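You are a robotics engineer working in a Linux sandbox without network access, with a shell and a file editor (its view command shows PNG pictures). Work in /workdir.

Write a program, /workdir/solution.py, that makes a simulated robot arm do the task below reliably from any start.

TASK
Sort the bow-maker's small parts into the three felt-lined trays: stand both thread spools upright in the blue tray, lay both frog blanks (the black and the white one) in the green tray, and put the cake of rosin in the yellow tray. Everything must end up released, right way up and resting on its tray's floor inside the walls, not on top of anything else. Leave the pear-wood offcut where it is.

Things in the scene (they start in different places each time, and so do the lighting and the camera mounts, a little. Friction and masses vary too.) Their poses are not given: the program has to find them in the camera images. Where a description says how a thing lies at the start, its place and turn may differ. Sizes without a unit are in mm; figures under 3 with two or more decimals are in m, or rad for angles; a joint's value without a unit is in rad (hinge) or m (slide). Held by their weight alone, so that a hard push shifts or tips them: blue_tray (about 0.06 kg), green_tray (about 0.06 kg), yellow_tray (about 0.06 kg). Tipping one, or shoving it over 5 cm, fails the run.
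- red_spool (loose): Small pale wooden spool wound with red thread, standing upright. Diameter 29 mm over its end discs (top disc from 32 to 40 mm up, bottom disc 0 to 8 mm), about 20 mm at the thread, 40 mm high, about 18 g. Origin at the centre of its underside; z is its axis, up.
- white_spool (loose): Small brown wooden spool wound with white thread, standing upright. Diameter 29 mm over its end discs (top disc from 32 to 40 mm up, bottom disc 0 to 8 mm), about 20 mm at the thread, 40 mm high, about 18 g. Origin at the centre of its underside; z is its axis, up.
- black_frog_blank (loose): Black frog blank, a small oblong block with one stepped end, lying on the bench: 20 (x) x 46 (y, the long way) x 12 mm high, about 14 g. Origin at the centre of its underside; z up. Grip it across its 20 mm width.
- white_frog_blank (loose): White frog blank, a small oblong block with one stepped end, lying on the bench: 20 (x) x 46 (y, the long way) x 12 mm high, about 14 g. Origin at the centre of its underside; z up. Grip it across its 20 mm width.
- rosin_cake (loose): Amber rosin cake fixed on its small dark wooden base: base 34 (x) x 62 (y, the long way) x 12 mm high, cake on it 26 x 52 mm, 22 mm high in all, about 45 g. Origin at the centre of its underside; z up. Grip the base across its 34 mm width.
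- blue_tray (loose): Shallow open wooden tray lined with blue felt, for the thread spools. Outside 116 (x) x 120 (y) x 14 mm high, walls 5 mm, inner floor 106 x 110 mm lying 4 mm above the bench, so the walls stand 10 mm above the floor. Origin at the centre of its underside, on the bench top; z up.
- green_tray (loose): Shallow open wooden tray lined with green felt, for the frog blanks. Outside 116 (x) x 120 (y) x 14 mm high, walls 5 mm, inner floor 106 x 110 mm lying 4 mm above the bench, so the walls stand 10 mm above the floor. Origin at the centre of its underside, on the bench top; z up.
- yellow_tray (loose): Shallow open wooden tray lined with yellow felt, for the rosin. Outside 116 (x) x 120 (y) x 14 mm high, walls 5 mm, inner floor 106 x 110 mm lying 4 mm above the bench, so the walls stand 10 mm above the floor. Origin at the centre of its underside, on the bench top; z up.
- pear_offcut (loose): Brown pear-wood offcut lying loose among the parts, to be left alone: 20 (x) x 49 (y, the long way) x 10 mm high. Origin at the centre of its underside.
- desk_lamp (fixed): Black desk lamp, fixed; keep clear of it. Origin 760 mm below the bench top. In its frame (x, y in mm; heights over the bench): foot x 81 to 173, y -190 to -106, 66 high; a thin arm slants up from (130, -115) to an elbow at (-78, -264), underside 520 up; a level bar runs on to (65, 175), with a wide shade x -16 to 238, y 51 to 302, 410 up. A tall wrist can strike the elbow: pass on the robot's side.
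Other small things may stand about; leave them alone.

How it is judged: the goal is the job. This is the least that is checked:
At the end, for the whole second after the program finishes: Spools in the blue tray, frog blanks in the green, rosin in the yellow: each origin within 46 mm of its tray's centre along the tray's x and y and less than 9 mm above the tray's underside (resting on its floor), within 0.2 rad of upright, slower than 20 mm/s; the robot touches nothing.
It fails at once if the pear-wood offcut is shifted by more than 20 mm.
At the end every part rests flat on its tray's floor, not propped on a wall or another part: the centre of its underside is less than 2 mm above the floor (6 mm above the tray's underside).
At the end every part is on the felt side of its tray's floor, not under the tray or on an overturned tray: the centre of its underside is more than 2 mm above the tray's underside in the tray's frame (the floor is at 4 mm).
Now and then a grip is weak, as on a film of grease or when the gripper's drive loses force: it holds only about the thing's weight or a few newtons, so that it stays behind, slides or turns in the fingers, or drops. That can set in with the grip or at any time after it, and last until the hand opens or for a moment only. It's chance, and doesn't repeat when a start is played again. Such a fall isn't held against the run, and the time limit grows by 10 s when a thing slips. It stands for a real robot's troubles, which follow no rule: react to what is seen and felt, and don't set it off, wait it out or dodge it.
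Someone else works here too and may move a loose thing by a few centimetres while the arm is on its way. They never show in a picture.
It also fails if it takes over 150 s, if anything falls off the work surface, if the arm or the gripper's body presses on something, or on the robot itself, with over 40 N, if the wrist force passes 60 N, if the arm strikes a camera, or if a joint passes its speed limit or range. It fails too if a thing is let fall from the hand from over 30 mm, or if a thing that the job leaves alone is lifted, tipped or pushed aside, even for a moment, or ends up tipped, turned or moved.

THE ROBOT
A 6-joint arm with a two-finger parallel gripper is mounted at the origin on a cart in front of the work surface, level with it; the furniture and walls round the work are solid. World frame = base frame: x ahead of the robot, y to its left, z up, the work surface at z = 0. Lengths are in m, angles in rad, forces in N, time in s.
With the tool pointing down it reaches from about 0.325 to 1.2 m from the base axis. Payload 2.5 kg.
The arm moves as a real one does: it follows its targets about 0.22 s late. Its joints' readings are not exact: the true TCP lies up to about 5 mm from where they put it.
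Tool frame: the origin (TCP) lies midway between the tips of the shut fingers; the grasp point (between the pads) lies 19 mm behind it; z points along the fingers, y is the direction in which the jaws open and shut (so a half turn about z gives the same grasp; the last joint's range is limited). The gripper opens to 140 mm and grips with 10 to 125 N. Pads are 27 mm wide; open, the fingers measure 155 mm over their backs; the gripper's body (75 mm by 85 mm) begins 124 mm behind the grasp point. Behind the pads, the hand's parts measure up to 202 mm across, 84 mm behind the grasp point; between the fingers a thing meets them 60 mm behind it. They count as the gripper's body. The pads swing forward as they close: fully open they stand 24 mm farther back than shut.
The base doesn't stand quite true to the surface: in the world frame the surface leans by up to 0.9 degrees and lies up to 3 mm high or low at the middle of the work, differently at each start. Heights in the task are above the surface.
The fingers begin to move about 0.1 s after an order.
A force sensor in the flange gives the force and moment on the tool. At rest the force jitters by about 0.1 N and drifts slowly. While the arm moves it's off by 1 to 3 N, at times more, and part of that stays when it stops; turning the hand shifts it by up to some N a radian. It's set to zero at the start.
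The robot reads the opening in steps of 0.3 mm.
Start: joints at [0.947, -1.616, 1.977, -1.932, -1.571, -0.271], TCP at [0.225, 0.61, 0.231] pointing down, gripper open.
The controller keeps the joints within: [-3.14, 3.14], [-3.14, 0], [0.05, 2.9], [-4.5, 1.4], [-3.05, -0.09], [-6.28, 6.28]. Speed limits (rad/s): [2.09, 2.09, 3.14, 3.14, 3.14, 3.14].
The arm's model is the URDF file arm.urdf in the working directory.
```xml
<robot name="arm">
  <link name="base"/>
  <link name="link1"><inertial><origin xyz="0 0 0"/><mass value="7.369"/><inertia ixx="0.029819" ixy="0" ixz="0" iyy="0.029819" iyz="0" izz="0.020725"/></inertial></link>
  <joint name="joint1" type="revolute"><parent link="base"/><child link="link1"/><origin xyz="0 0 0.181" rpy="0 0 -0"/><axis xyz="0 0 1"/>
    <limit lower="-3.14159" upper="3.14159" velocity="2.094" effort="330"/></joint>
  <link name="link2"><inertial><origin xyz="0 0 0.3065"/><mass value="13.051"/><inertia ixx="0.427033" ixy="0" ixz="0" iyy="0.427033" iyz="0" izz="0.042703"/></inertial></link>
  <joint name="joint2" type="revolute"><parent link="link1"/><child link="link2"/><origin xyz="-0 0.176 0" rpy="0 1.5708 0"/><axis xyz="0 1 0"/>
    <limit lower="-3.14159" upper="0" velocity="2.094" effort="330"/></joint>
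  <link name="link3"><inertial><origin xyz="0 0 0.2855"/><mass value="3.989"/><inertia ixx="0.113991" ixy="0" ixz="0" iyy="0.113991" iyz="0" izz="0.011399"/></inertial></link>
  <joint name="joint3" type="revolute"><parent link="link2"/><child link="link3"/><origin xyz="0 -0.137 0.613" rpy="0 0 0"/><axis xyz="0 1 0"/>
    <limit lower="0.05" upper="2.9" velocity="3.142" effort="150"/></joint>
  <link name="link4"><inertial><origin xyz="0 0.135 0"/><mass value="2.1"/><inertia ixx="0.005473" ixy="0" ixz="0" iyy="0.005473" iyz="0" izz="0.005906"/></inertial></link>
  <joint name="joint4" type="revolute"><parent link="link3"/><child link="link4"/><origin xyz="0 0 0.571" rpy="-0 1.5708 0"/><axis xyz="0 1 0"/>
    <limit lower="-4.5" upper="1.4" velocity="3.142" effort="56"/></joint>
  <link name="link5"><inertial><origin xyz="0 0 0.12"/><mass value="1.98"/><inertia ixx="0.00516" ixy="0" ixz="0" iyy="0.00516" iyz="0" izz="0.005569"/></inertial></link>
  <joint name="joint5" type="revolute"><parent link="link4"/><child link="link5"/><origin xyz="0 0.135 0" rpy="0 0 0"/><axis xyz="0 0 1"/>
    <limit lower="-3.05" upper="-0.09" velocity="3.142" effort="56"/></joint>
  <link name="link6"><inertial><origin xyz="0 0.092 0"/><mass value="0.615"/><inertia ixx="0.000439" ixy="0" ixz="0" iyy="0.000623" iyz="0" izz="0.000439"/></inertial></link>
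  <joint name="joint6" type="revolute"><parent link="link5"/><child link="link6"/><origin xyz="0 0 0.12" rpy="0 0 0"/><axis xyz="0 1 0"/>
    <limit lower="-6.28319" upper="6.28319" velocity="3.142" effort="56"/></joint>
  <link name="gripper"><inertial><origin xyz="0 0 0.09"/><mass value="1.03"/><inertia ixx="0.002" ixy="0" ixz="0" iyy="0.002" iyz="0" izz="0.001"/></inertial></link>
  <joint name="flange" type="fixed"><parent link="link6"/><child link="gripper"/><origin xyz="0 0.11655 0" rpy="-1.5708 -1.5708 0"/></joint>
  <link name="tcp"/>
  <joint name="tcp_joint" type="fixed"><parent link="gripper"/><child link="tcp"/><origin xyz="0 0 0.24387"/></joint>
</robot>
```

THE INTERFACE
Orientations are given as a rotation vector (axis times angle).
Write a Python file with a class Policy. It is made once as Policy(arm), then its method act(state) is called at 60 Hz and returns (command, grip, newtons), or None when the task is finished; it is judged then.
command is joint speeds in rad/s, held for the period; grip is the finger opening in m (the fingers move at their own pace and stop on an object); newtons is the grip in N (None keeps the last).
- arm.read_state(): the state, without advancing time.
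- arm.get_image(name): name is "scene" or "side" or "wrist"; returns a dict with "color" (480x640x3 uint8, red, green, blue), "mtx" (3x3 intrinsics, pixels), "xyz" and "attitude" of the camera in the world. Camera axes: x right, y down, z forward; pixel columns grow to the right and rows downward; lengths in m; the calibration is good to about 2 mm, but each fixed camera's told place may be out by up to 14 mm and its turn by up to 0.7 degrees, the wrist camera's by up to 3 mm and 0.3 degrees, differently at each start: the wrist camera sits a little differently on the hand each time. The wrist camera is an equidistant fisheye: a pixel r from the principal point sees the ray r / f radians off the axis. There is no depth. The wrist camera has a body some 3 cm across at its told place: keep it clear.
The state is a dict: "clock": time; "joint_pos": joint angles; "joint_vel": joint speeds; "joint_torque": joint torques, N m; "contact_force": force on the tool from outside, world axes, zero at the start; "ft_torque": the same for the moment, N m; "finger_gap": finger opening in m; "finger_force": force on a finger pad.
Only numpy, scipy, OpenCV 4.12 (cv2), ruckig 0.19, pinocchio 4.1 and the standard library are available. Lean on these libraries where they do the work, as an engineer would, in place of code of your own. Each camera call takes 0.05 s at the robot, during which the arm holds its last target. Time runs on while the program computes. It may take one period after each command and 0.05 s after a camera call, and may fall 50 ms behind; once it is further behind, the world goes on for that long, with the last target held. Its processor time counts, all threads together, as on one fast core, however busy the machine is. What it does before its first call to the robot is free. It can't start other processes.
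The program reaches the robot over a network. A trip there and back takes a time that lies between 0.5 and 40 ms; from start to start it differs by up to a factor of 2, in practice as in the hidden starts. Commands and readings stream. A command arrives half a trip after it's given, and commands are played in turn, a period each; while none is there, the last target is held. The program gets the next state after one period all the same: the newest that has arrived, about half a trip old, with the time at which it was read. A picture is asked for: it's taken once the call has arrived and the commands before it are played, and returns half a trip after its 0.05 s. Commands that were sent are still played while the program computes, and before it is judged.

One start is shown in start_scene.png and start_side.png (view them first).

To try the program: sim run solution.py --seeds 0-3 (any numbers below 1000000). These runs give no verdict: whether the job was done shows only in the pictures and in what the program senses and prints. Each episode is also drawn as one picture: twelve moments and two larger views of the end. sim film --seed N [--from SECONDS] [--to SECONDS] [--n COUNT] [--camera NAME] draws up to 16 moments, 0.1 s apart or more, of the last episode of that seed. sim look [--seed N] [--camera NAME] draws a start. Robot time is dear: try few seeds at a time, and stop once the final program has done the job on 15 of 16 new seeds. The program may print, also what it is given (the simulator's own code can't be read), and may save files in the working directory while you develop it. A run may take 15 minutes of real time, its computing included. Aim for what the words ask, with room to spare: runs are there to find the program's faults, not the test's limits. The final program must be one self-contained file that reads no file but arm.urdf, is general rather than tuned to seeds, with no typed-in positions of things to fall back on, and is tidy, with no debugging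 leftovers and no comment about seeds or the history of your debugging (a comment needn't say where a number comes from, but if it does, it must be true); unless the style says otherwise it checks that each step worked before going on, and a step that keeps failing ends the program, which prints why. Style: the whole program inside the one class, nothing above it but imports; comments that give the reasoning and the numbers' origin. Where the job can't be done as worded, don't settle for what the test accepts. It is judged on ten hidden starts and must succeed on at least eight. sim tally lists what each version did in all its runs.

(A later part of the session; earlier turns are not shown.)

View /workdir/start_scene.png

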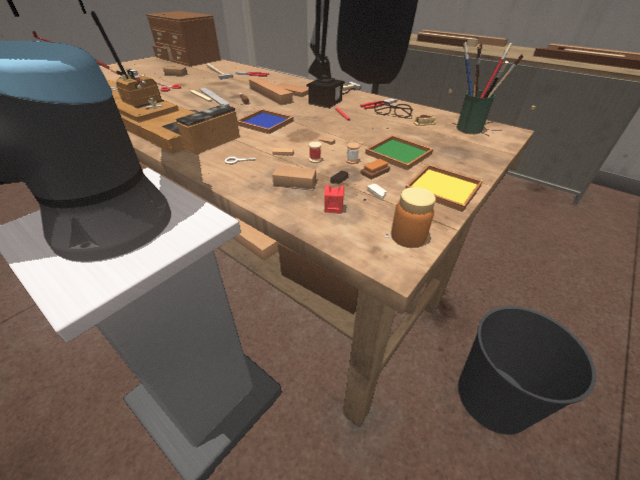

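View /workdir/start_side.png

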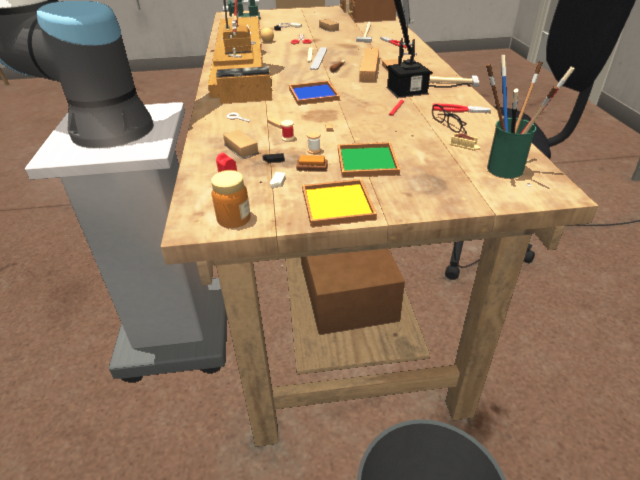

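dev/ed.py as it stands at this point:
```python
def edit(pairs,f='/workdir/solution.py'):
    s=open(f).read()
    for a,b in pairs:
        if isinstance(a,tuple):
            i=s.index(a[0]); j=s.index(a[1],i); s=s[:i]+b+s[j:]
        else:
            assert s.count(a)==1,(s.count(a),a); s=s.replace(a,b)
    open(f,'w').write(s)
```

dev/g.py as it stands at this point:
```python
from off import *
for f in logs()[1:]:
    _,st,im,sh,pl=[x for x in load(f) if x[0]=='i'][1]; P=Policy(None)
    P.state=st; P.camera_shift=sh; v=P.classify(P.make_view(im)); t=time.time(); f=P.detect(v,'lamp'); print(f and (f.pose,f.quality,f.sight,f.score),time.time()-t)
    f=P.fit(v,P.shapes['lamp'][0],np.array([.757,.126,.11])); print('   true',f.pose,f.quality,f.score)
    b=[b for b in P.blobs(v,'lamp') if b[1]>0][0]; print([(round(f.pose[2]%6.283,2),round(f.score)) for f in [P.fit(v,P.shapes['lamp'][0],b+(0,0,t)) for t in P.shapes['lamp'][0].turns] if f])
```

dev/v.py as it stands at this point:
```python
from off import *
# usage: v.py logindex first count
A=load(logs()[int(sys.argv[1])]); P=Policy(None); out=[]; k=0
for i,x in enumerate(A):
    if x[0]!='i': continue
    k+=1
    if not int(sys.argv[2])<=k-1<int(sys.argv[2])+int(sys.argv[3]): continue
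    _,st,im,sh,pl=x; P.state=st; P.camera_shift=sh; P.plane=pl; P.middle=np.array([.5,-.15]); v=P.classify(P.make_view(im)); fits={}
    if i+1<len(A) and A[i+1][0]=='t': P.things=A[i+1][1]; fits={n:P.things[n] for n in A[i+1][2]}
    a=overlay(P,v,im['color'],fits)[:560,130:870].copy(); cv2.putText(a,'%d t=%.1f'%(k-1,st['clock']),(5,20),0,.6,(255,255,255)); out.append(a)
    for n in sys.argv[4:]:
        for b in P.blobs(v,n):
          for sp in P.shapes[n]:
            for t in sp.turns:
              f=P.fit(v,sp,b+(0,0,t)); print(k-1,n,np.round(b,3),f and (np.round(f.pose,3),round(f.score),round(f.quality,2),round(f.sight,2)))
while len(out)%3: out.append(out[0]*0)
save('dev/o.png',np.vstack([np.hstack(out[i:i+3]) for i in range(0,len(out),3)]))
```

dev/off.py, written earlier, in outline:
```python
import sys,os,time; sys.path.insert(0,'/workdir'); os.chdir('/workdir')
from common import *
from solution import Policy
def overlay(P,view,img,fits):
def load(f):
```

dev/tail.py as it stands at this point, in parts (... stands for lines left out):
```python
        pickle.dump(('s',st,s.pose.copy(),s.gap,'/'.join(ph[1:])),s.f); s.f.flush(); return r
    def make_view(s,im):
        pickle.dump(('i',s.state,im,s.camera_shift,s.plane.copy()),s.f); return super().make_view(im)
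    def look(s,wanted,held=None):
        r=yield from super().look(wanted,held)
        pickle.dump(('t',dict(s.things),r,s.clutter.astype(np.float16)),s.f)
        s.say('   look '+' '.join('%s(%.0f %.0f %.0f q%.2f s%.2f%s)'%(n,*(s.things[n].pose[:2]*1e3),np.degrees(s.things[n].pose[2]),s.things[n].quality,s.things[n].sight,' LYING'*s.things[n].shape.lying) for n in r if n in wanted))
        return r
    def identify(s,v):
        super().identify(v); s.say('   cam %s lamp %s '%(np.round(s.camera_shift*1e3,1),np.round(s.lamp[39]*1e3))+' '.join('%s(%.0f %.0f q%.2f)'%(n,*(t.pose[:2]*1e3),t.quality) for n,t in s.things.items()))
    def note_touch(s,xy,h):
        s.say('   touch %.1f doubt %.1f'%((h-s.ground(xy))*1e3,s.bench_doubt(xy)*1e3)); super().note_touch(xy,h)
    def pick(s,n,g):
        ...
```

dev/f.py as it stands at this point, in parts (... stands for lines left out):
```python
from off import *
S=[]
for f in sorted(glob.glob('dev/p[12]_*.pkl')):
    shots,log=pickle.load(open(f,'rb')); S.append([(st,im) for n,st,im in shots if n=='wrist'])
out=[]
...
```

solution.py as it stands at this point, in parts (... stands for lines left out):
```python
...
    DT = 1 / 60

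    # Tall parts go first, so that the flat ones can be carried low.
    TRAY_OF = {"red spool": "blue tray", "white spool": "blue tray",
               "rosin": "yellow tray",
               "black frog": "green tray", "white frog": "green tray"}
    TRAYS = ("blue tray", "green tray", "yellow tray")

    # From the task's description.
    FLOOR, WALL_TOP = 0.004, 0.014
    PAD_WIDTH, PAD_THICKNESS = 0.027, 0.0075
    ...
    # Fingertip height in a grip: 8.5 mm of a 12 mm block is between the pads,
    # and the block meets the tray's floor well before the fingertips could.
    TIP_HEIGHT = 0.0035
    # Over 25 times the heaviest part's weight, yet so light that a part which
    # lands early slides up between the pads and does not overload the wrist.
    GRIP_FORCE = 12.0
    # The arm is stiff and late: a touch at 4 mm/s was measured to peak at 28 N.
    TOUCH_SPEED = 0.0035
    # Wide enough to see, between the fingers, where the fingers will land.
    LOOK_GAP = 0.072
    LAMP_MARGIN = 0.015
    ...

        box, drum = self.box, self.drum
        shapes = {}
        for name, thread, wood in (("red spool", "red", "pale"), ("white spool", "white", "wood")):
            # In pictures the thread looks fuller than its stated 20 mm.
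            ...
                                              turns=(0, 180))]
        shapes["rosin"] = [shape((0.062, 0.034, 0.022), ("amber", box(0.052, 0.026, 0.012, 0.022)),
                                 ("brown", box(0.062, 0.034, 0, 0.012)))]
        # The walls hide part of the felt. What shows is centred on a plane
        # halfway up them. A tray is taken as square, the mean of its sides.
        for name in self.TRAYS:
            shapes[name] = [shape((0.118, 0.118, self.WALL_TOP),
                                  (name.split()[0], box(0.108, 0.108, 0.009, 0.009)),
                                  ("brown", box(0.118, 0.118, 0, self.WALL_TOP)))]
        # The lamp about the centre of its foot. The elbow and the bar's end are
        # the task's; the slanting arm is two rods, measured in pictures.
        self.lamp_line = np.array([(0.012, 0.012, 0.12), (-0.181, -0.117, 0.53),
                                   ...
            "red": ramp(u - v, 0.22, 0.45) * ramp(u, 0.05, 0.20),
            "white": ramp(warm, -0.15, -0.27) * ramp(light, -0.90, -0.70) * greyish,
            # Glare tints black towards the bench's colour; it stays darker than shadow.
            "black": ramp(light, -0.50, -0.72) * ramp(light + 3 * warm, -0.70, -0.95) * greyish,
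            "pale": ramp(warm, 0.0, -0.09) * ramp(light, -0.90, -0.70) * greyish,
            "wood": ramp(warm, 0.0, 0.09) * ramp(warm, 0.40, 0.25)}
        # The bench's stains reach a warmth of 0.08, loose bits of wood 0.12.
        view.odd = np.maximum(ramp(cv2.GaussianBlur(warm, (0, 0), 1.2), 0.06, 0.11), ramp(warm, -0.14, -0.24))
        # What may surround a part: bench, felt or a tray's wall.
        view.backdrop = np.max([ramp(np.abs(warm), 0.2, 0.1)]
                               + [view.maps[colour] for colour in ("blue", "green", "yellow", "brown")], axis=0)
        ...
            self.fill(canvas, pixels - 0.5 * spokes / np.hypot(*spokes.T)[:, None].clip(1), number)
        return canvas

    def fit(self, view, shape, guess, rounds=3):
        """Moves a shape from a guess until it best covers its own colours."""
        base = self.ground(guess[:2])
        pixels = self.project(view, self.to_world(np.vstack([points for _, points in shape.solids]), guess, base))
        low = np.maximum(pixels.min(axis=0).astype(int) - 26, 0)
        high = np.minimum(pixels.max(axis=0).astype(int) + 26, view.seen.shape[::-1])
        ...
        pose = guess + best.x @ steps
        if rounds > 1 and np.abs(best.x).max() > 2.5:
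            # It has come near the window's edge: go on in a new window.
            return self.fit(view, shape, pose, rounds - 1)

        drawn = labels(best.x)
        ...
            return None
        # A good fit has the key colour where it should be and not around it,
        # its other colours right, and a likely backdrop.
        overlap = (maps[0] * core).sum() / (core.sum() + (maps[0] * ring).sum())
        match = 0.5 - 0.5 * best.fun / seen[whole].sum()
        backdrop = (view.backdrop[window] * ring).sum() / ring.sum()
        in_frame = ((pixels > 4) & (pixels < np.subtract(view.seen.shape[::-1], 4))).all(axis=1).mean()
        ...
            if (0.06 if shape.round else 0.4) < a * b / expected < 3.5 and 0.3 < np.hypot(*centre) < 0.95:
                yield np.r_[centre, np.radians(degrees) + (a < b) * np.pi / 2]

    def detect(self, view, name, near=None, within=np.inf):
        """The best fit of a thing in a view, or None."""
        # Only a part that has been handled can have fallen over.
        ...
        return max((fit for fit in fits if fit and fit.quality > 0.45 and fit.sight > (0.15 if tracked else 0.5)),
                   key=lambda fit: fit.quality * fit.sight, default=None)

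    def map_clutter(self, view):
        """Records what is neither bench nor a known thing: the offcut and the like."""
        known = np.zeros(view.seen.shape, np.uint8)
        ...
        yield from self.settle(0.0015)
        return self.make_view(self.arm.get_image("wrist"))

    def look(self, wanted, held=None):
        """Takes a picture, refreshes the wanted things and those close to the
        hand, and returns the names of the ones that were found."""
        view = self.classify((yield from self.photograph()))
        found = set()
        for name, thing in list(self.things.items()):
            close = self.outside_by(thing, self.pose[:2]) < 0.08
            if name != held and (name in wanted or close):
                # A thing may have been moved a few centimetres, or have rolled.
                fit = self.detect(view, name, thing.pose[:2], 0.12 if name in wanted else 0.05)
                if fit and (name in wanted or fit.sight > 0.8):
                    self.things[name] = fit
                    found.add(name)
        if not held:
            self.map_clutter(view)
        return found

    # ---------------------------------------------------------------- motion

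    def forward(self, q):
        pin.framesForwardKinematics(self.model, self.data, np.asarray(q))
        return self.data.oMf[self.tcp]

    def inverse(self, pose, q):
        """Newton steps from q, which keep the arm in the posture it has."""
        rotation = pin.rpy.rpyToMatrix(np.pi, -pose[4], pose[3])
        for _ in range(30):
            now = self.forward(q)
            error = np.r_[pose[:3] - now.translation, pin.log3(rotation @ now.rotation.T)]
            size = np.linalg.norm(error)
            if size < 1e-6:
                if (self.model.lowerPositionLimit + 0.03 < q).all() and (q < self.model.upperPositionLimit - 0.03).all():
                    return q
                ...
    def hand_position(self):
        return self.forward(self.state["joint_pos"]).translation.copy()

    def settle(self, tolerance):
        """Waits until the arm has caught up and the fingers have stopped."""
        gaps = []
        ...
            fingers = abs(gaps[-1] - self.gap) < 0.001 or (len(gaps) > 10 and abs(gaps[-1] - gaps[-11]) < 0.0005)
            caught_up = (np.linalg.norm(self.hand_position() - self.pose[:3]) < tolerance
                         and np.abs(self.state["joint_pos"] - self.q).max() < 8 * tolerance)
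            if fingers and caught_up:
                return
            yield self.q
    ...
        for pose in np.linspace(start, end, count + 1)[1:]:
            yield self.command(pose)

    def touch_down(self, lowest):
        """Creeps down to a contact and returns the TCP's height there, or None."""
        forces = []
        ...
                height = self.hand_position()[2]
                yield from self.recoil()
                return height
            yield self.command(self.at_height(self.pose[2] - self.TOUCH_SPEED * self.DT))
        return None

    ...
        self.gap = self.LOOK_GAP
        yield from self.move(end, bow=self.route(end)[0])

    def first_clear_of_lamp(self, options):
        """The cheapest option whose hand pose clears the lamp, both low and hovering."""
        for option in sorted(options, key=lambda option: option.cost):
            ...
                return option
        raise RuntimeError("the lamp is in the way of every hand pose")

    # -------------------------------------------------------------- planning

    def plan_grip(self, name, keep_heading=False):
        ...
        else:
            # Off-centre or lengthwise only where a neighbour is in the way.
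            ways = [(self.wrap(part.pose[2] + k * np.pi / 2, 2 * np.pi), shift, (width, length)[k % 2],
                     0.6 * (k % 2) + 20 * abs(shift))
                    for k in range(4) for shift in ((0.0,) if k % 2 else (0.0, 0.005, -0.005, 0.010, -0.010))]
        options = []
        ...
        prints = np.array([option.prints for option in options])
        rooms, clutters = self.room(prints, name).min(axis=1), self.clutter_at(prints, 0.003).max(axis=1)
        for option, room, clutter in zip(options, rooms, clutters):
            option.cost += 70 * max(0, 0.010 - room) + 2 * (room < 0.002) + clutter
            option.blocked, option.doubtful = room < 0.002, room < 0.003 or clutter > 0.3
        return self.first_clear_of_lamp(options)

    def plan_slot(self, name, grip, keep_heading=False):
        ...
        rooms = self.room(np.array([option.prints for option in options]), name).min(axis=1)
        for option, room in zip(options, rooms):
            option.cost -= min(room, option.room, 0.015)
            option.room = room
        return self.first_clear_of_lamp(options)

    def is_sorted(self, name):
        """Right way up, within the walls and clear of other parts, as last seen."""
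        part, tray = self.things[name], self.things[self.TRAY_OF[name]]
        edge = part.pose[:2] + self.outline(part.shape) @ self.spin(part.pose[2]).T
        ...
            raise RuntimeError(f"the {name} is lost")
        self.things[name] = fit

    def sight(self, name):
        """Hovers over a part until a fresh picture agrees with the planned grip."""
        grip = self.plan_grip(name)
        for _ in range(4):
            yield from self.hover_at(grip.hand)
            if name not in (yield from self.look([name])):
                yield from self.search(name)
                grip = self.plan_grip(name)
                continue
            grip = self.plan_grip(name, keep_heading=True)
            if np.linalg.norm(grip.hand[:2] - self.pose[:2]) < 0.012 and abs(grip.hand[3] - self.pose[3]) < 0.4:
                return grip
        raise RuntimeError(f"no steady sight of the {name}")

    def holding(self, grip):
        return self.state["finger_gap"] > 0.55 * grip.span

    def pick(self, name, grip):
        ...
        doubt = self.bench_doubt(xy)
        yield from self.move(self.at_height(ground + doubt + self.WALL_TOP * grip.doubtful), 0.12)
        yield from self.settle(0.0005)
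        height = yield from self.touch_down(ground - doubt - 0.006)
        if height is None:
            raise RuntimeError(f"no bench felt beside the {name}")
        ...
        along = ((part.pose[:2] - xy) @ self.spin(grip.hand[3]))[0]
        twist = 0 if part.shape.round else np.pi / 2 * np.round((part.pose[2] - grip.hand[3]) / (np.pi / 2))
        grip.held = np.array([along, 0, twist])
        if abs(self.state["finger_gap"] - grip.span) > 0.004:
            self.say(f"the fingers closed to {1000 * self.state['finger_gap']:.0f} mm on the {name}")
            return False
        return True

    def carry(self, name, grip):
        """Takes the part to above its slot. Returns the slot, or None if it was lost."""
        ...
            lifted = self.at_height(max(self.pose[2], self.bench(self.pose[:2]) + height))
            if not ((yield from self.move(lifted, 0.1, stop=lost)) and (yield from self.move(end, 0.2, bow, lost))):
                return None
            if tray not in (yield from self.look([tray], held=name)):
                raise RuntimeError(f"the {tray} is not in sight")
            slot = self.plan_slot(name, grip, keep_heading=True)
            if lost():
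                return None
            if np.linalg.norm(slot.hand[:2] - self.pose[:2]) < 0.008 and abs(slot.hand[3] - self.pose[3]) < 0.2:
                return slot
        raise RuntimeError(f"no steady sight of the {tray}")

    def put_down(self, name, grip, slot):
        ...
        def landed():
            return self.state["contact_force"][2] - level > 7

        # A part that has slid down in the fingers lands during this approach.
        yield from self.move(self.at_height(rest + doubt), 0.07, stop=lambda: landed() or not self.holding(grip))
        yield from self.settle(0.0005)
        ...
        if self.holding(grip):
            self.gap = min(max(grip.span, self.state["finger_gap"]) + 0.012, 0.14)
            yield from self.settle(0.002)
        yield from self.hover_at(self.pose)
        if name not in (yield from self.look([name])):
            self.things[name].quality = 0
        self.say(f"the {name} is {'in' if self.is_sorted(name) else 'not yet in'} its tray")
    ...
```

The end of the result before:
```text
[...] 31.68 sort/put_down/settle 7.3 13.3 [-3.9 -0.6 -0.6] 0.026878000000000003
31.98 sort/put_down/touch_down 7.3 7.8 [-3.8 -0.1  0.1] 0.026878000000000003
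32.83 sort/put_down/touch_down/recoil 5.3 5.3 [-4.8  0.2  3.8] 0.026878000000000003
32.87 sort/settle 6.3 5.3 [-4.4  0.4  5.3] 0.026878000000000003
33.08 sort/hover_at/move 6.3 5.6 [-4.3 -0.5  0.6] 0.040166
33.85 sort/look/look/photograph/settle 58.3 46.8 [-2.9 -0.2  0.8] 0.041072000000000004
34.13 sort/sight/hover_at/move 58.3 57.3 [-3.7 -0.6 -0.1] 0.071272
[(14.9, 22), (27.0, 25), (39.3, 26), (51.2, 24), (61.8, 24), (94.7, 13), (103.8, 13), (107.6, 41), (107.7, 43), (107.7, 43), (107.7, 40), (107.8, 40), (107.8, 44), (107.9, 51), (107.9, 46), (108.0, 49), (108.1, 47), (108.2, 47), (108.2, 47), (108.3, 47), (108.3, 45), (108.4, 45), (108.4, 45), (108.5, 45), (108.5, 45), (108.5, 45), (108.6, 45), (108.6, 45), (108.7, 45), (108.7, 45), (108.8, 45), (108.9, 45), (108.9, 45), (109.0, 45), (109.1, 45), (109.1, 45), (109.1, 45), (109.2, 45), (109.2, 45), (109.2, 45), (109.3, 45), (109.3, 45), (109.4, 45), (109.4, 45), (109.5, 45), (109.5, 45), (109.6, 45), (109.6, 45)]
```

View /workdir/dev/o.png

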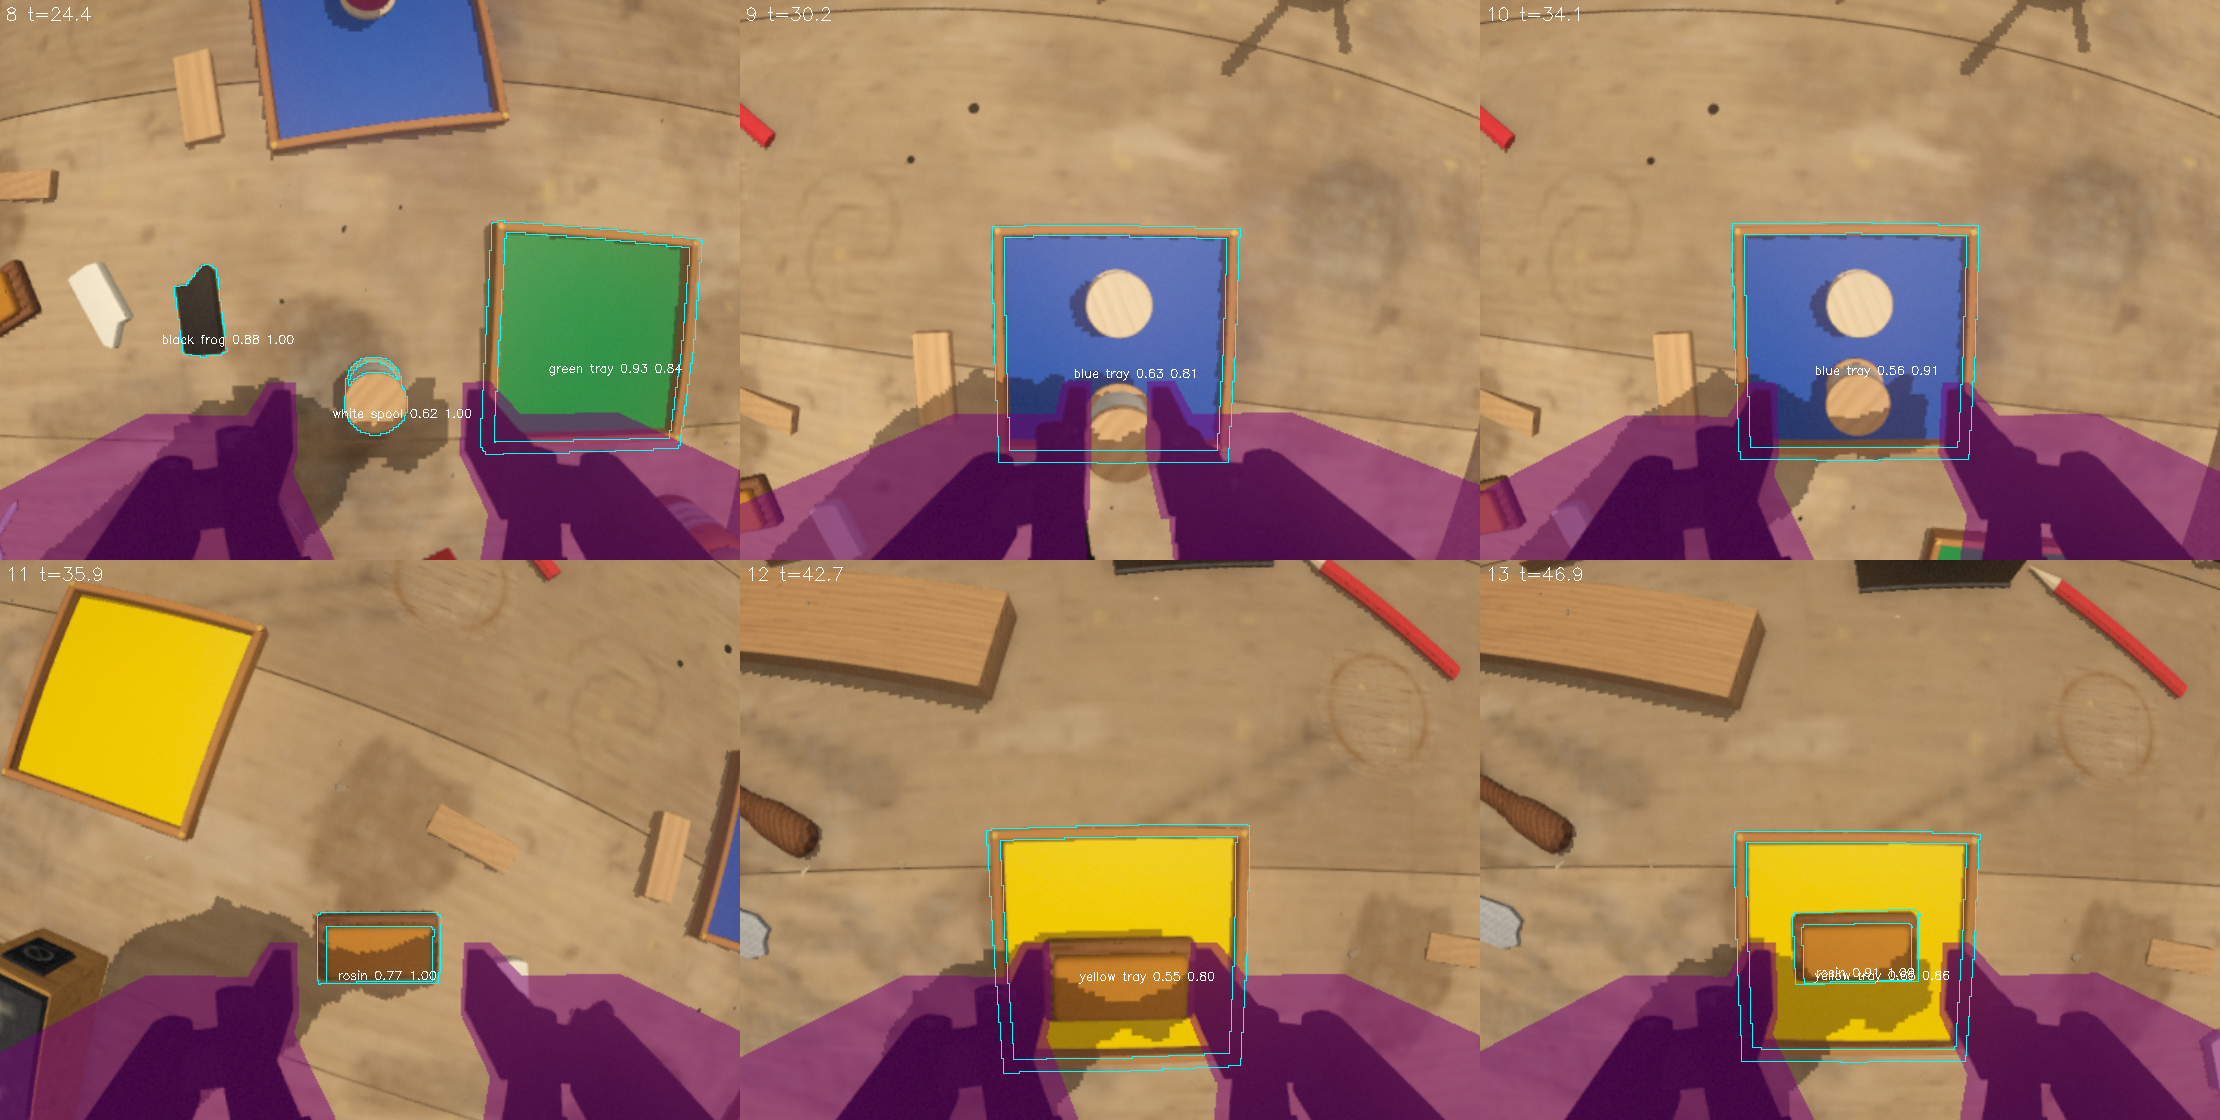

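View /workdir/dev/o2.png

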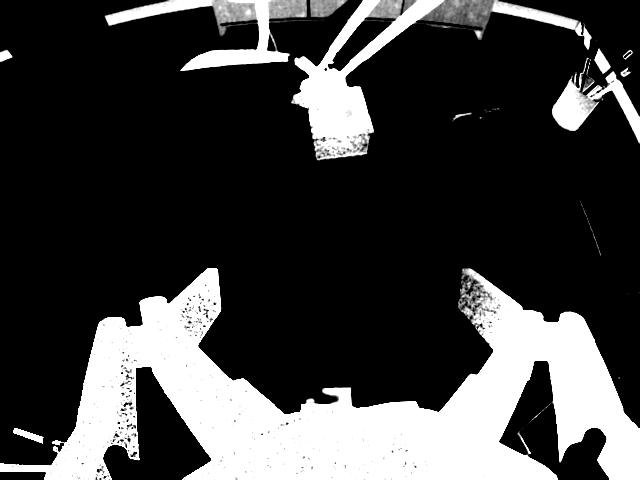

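```bash
cd /workdir; cat > dev/e6.py <<'E'
from ed import edit
edit([
(("    # Over 25 times","    # The arm is stiff"),'''    # The gripper's least force, still some 20 times the heaviest part's weight. A
    # part that lands early then slides up the pads below the wrist's 60 N limit.
    GRIP_FORCE = 10.0
'''),
("    TOUCH_SPEED = 0.0035\n","    # A part between the pads yields more, so it can be lowered faster.\n    TOUCH_SPEED, LOWERING_SPEED = 0.0035, 0.006\n"),
(("        # The walls hide part of the felt","        # The lamp about"),'''        # The walls hide part of the felt. What shows is centred halfway up them.
        for name in self.TRAYS:
            shapes[name] = [shape((0.120, 0.116, self.WALL_TOP), (name.split()[0], box(0.110, 0.106, 0.009, 0.009)),
                                  ("brown", box(0.120, 0.116, 0, self.WALL_TOP)), turns=(0, 90))]
'''),
('''"black": ramp(light, -0.50, -0.72) * ramp(light + 3 * warm, -0.70, -0.95) * greyish,''',
 '''"black": greyish * np.maximum(ramp(light, -0.50, -0.72) * ramp(light + 3 * warm, -0.70, -0.95),
                                          ramp(light, -0.90, -1.15)),'''),
(("        # The bench's stains","        # What may surround"),'''        # Loose bits of wood are warmer than the bench; so are its stains, but those are darker.
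        woody = cv2.GaussianBlur(warm + 0.25 * np.clip(light, -0.25, 0.1), (0, 0), 1.2)
        view.odd = np.maximum(ramp(woody, 0.05, 0.10), ramp(warm, -0.14, -0.24))
'''),
("def fit(self, view, shape, guess, rounds=3):","def fit(self, view, shape, guess, lift=0.0, rounds=3):"),
("        base = self.ground(guess[:2])\n","        base = self.ground(guess[:2]) + lift\n"),
("pose, rounds - 1)","pose, lift, rounds - 1)"),
("""        overlap = (maps[0] * core).sum() / (core.sum() + (maps[0] * ring).sum())
""","""        # Thin lines, as where felt blends into wood, do not count against it.
        spill = cv2.erode(maps[0], np.ones((3, 3), np.uint8)) * ring
        overlap = (maps[0] * core).sum() / (core.sum() + spill.sum())
"""),
(("    def detect(","    def map_clutter("),'''    def fit_any_way(self, view, name, guess):
        """The best fit near a guess, over the ways the thing may lie."""
        # Only a part that has been handled can have fallen over.
        shapes = self.shapes[name] if name in self.handled else self.shapes[name][:1]
        # An upright spool's thread shows on the camera's side of its axis.
        away = (guess[:2] - view.origin[:2]) / np.linalg.norm(guess[:2] - view.origin[:2])
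        fits = (self.fit(view, shape, guess + np.r_[0.007 * shape.round * away, turn])
                for shape in shapes for turn in shape.turns)
        return max(filter(None, fits), key=lambda fit: fit.score, default=None)

    def detect(self, view, name, near=None, within=np.inf):
        """The best fit of a thing in a view, or None."""
        guesses = [guess for guess in self.blobs(view, name)
                   if near is None or np.linalg.norm(guess[:2] - near) < within]
        least_quality, least_sight = 0.45, 0.5
        if name in self.TRAYS and name in self.things:
            # A known tray may be mostly hidden by the hand and by parts.
            guesses.append(self.things[name].pose)
            least_quality, least_sight = 0.3, 0.15
        fits = []
        for guess in guesses:
            fit = self.fit_any_way(view, name, guess)
            if fit and fit.quality > least_quality and fit.sight > least_sight:
                rival = name in self.LOOKALIKE and self.fit_any_way(view, self.LOOKALIKE[name], guess)
                if not rival or rival.quality < fit.quality:
                    fits.append(fit)
        return max(fits, key=lambda fit: fit.quality * fit.sight, default=None)

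    def seat_in_hand(self, view, name, grip):
        """How far towards the camera the held part seems to sit, or None."""
        hand = view.hand.translation
        guess = np.r_[hand[:2] + self.spin(self.pose[3]) @ grip.held[:2], self.pose[3] + grip.held[2]]
        fit = self.fit(view, self.things[name].shape, guess, hand[2] - grip.tip - self.ground(guess[:2]))
        if fit and fit.quality > 0.4:
            return ((fit.pose[:2] - hand[:2]) @ self.spin(self.pose[3]))[0]
        return None

'''),
('    TRAYS = ("blue tray", "green tray", "yellow tray")\n','    TRAYS = ("blue tray", "green tray", "yellow tray")\n    LOOKALIKE = {"white spool": "white frog", "white frog": "white spool"}\n'),
(("    def look(","    # ---------------------------------------------------------------- motion"),'''    def look(self, wanted, held=None):
        """Takes a picture and refreshes one thing, and any others close to the hand.

        Returns the view, or None if the wanted thing was not found in it.
        """
        view = self.classify((yield from self.photograph()))
        found = False
        for name in self.things:
            thing = self.things[name]
            if name == wanted or (name != held and self.outside_by(thing, self.pose[:2]) < 0.08):
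                # A thing may have been moved a few centimetres, or have rolled.
                fit = self.detect(view, name, thing.pose[:2], 0.12 if name == wanted else 0.06)
                if fit and (name == wanted or fit.sight > 0.7):
                    if name in self.TRAYS:
                        self.move_contents(thing, fit, held)
                    self.things[name] = fit
                    found |= name == wanted
        if not held:
            self.map_clutter(view)
        return view if found else None

    def move_contents(self, tray, now, held):
        """The parts in a tray that has been moved will have gone with it."""
        if np.linalg.norm(now.pose[:2] - tray.pose[:2]) > 0.008:
            turn = self.wrap(now.pose[2] - tray.pose[2], np.pi / 2)
            for name in self.TRAY_OF:
                part = self.things[name]
                if name != held and self.outside_by(tray, part.pose[:2]) < 0:
                    part.pose = np.r_[now.pose[:2] + self.spin(turn) @ (part.pose[:2] - tray.pose[:2]), part.pose[2] + turn]

'''),
("def settle(self, tolerance):","def settle(self, tolerance, stop=None):"),
("            if fingers and caught_up:","            if (fingers and caught_up) or (stop and stop()):"),
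("def touch_down(self, lowest):","def touch_down(self, lowest, speed):"),
("self.pose[2] - self.TOUCH_SPEED * self.DT","self.pose[2] - speed * self.DT"),
("self.touch_down(ground - doubt - 0.006)","self.touch_down(ground - doubt - 0.006, self.TOUCH_SPEED)"),
(("    def first_clear_of_lamp(","    # -------------------------------------------------------------- planning"),'''    def vantage(self, name, hand):
        """Where the hand hovers to look at a part that is under a given hand pose."""
        # Going 30 mm past a spool slants the view enough to show its thread.
        past = 0.03 * self.shapes[name][0].round
        xy = hand[:2] + self.spin(hand[3]) @ (past, 0)
        return np.r_[xy, self.bench(xy) + self.HOVER, hand[3], 0]

    def first_clear_of_lamp(self, name, options):
        """The cheapest option that clears the lamp, low down, hovering and looking."""
        for option in sorted(options, key=lambda option: option.cost):
            poses = [option.hand + (0, 0, self.bench(option.hand[:2]) + z, 0, 0) for z in (0, self.HOVER)]
            if self.lamp_room(poses + [self.vantage(name, option.hand)]) > self.LAMP_MARGIN:
                return option
        raise RuntimeError(f"the lamp is in the way of every hand pose for the {name}")

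'''),
("0.6 * (k % 2) + 20 * abs(shift))","1.0 * (k % 2) + 20 * abs(shift))"),
("2 * (room < 0.002) + clutter\n","3 * (room < 0.002) + 3 * clutter\n"),
("or clutter > 0.3\n        return self.first_clear_of_lamp(options)","or clutter > 0.2\n        return self.first_clear_of_lamp(name, options)"),
("""            option.room = room
        return self.first_clear_of_lamp(options)""","""            option.room = room
        slot = self.first_clear_of_lamp(name, options)
        if slot.room < 0.002:
            raise RuntimeError(f"no room for the {name} in its tray")
        return slot"""),
(("    def sight(","    def holding("),'''    def sight(self, name):
        """Hovers over a part until a fresh picture agrees with the planned grip."""
        grip = self.plan_grip(name)
        for _ in range(4):
            yield from self.hover_at(self.vantage(name, grip.hand))
            if not (yield from self.look(name)):
                yield from self.search(name)
                grip = self.plan_grip(name)
                continue
            grip = self.plan_grip(name, keep_heading=True)
            off = self.vantage(name, grip.hand) - self.pose
            if np.linalg.norm(off[:2]) < 0.015 and abs(off[3]) < 0.4:
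                return grip
        raise RuntimeError(f"no steady sight of the {name}")

'''),
("""        if abs(self.state["finger_gap"] - grip.span) > 0.004:""","""        # The pads give, so the opening reads up to 3 mm under the part's width.
        if not -0.005 < self.state["finger_gap"] - grip.span < 0.003:"""),
("""on the {name}")
            return False
        return True""","""on the {name}")
            return False
        grip.seat = self.seat_in_hand(self.classify((yield from self.photograph())), name, grip)
        return True"""),
("""            if tray not in (yield from self.look([tray], held=name)):
""","""            view = yield from self.look(tray, held=name)
            if not view:
"""),
("abs(slot.hand[3] - self.pose[3]) < 0.2:\n","abs(slot.hand[3] - self.pose[3]) < 0.2:\n                slot.seat = self.seat_in_hand(view, name, grip)\n"),
(("        # A part that has slid down in the fingers lands","    def sort("),'''        def interrupted():
            return landed() or not self.holding(grip)

        # The camera looks along the fingers at a slant of 1 in 3, so a part that
        # slides down them seems to move towards it. Allow for more than that.
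        sag = self.things[name].shape.size[2]
        if grip.seat is not None and slot.seat is not None:
            sag = np.clip(5 * (abs(slot.seat - grip.seat) - 0.0003), 0, sag)
        if sag > 0.004:
            self.say(f"the {name} may have slid in the fingers")
        yield from self.move(self.at_height(min(self.pose[2], rest + doubt + sag)), 0.07, stop=interrupted)
        yield from self.settle(0.0005, interrupted)
        if interrupted():
            yield from self.recoil()
        else:
            height = yield from self.touch_down(rest - doubt - 0.006, self.LOWERING_SPEED)
            if height is None:
                raise RuntimeError(f"no floor felt under the {name}")
            if sag < 0.002 and self.holding(grip):
                self.note_touch(xy, height - grip.tip)
        return self.holding(grip)

'''),
("""        yield from self.hover_at(self.pose)
        if name not in (yield from self.look([name])):""","""        yield from self.hover_at(self.vantage(name, self.pose))
        if not (yield from self.look(name)):"""),
])
edit([
(("    def look(","    def identify"),'''    def look(s,wanted,held=None):
        old=dict(s.things); r=yield from super().look(wanted,held); n=wanted
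        pickle.dump(('t',dict(s.things),[n for n in old if old[n] is not s.things[n]],s.clutter.astype(np.float16)),s.f)
        s.say('   look '+('%s(%.0f %.0f %.0f q%.2f s%.2f%s)'%(n,*(s.things[n].pose[:2]*1e3),np.degrees(s.things[n].pose[2]),s.things[n].quality,s.things[n].sight,' LYING'*s.things[n].shape.lying) if r else 'FAILED '+n))
        return r
    def put_down(s,n,g,sl):
        s.say('   seat %s -> %s room %.1f'%(g.seat and round(g.seat*1e3,1),sl.seat and round(sl.seat*1e3,1),sl.room*1e3)); return (yield from super().put_down(n,g,sl))
''')],'/workdir/dev/tail.py')
E
cd dev; python3 e6.py; cd ..; python3 dev/g.py | grep -v '^\['; python3 dev/v.py -1 8 3 'white spool' | grep -E '^(8|10) ' | grep -v 'float64(0.0'
cat > dev/g3.py <<'E'
from off import *
out=[]
for f in sorted(glob.glob('dev/p[12]_*.pkl')):
    shots,log=pickle.load(open(f,'rb')); W=[(st,im) for n,st,im in shots if n=='wrist']; row=[]
    for st,im in W[3:6]:
        P=Policy(None); P.state=st; v=P.classify(P.make_view(im)); a=im['color'].astype(np.float32); o=v.odd[...,None]*.7; row.append((a*(1-o)+o*np.array([255,0,255]))[:360].astype(np.uint8))
    out.append(np.hstack(row))
save('dev/o.png',np.vstack(out))
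E
python3 dev/g3.py
```

View /workdir/dev/o.png

```text
(array([0.75763998, 0.12855639, 1.73415381]), np.float64(0.5407201494648683), np.float64(0.8), np.float64(4289.25)) 0.6460974216461182
   true [0.75830576 0.12670806 0.15606669] 0.6698766708744882 5517.24267578125
(array([0.75606352, 0.13030476, 0.15090748]), np.float64(0.6951734090222864), np.float64(1.0), np.float64(4966.9169921875)) 0.9166853427886963
   true [0.75565489 0.13062112 0.16832769] 0.6899042727930565 4967.357421875
(array([0.75606352, 0.13030476, 0.15090748]), np.float64(0.6951734090222864), np.float64(1.0), np.float64(4966.9169921875)) 0.6985061168670654
   true [0.75565489 0.13062112 0.16832769] 0.6899042727930565 4967.357421875
(array([0.75606352, 0.13030476, 0.15090748]), np.float64(0.6951734090222864), np.float64(1.0), np.float64(4966.9169921875)) 0.8126800060272217
   true [0.75565489 0.13062112 0.16832769] 0.6899042727930565 4967.357421875
8 white spool [ 0.418 -0.23   1.706] (array([ 0.405, -0.232,  1.706]), 1478, np.float64(0.61), np.float64(1.0))
8 white spool [ 0.418 -0.23   1.706] None
8 white spool [ 0.451 -0.095  0.505] (array([ 0.443, -0.085,  0.505]), -812, np.float64(0.29), np.float64(1.0))
8 white spool [ 0.451 -0.095  0.505] (array([ 0.453, -0.09 ,  0.215]), 261, np.float64(0.59), np.float64(1.0))
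8 white spool [ 0.451 -0.095  0.505] (array([ 0.453, -0.09 ,  0.184]), 259, np.float64(0.58), np.float64(1.0))
8 white spool [ 0.451 -0.095  0.505] (array([ 0.454, -0.09 ,  3.337]), 260, np.float64(0.58), np.float64(1.0))
8 white spool [ 0.451 -0.095  0.505] (array([ 0.453, -0.09 ,  3.351]), 267, np.float64(0.59), np.float64(1.0))
10 white spool [ 0.578 -0.234  1.825] (array([ 0.567, -0.238,  1.825]), 842, np.float64(0.58), np.float64(1.0))
10 white spool [ 0.578 -0.234  1.825] None
```

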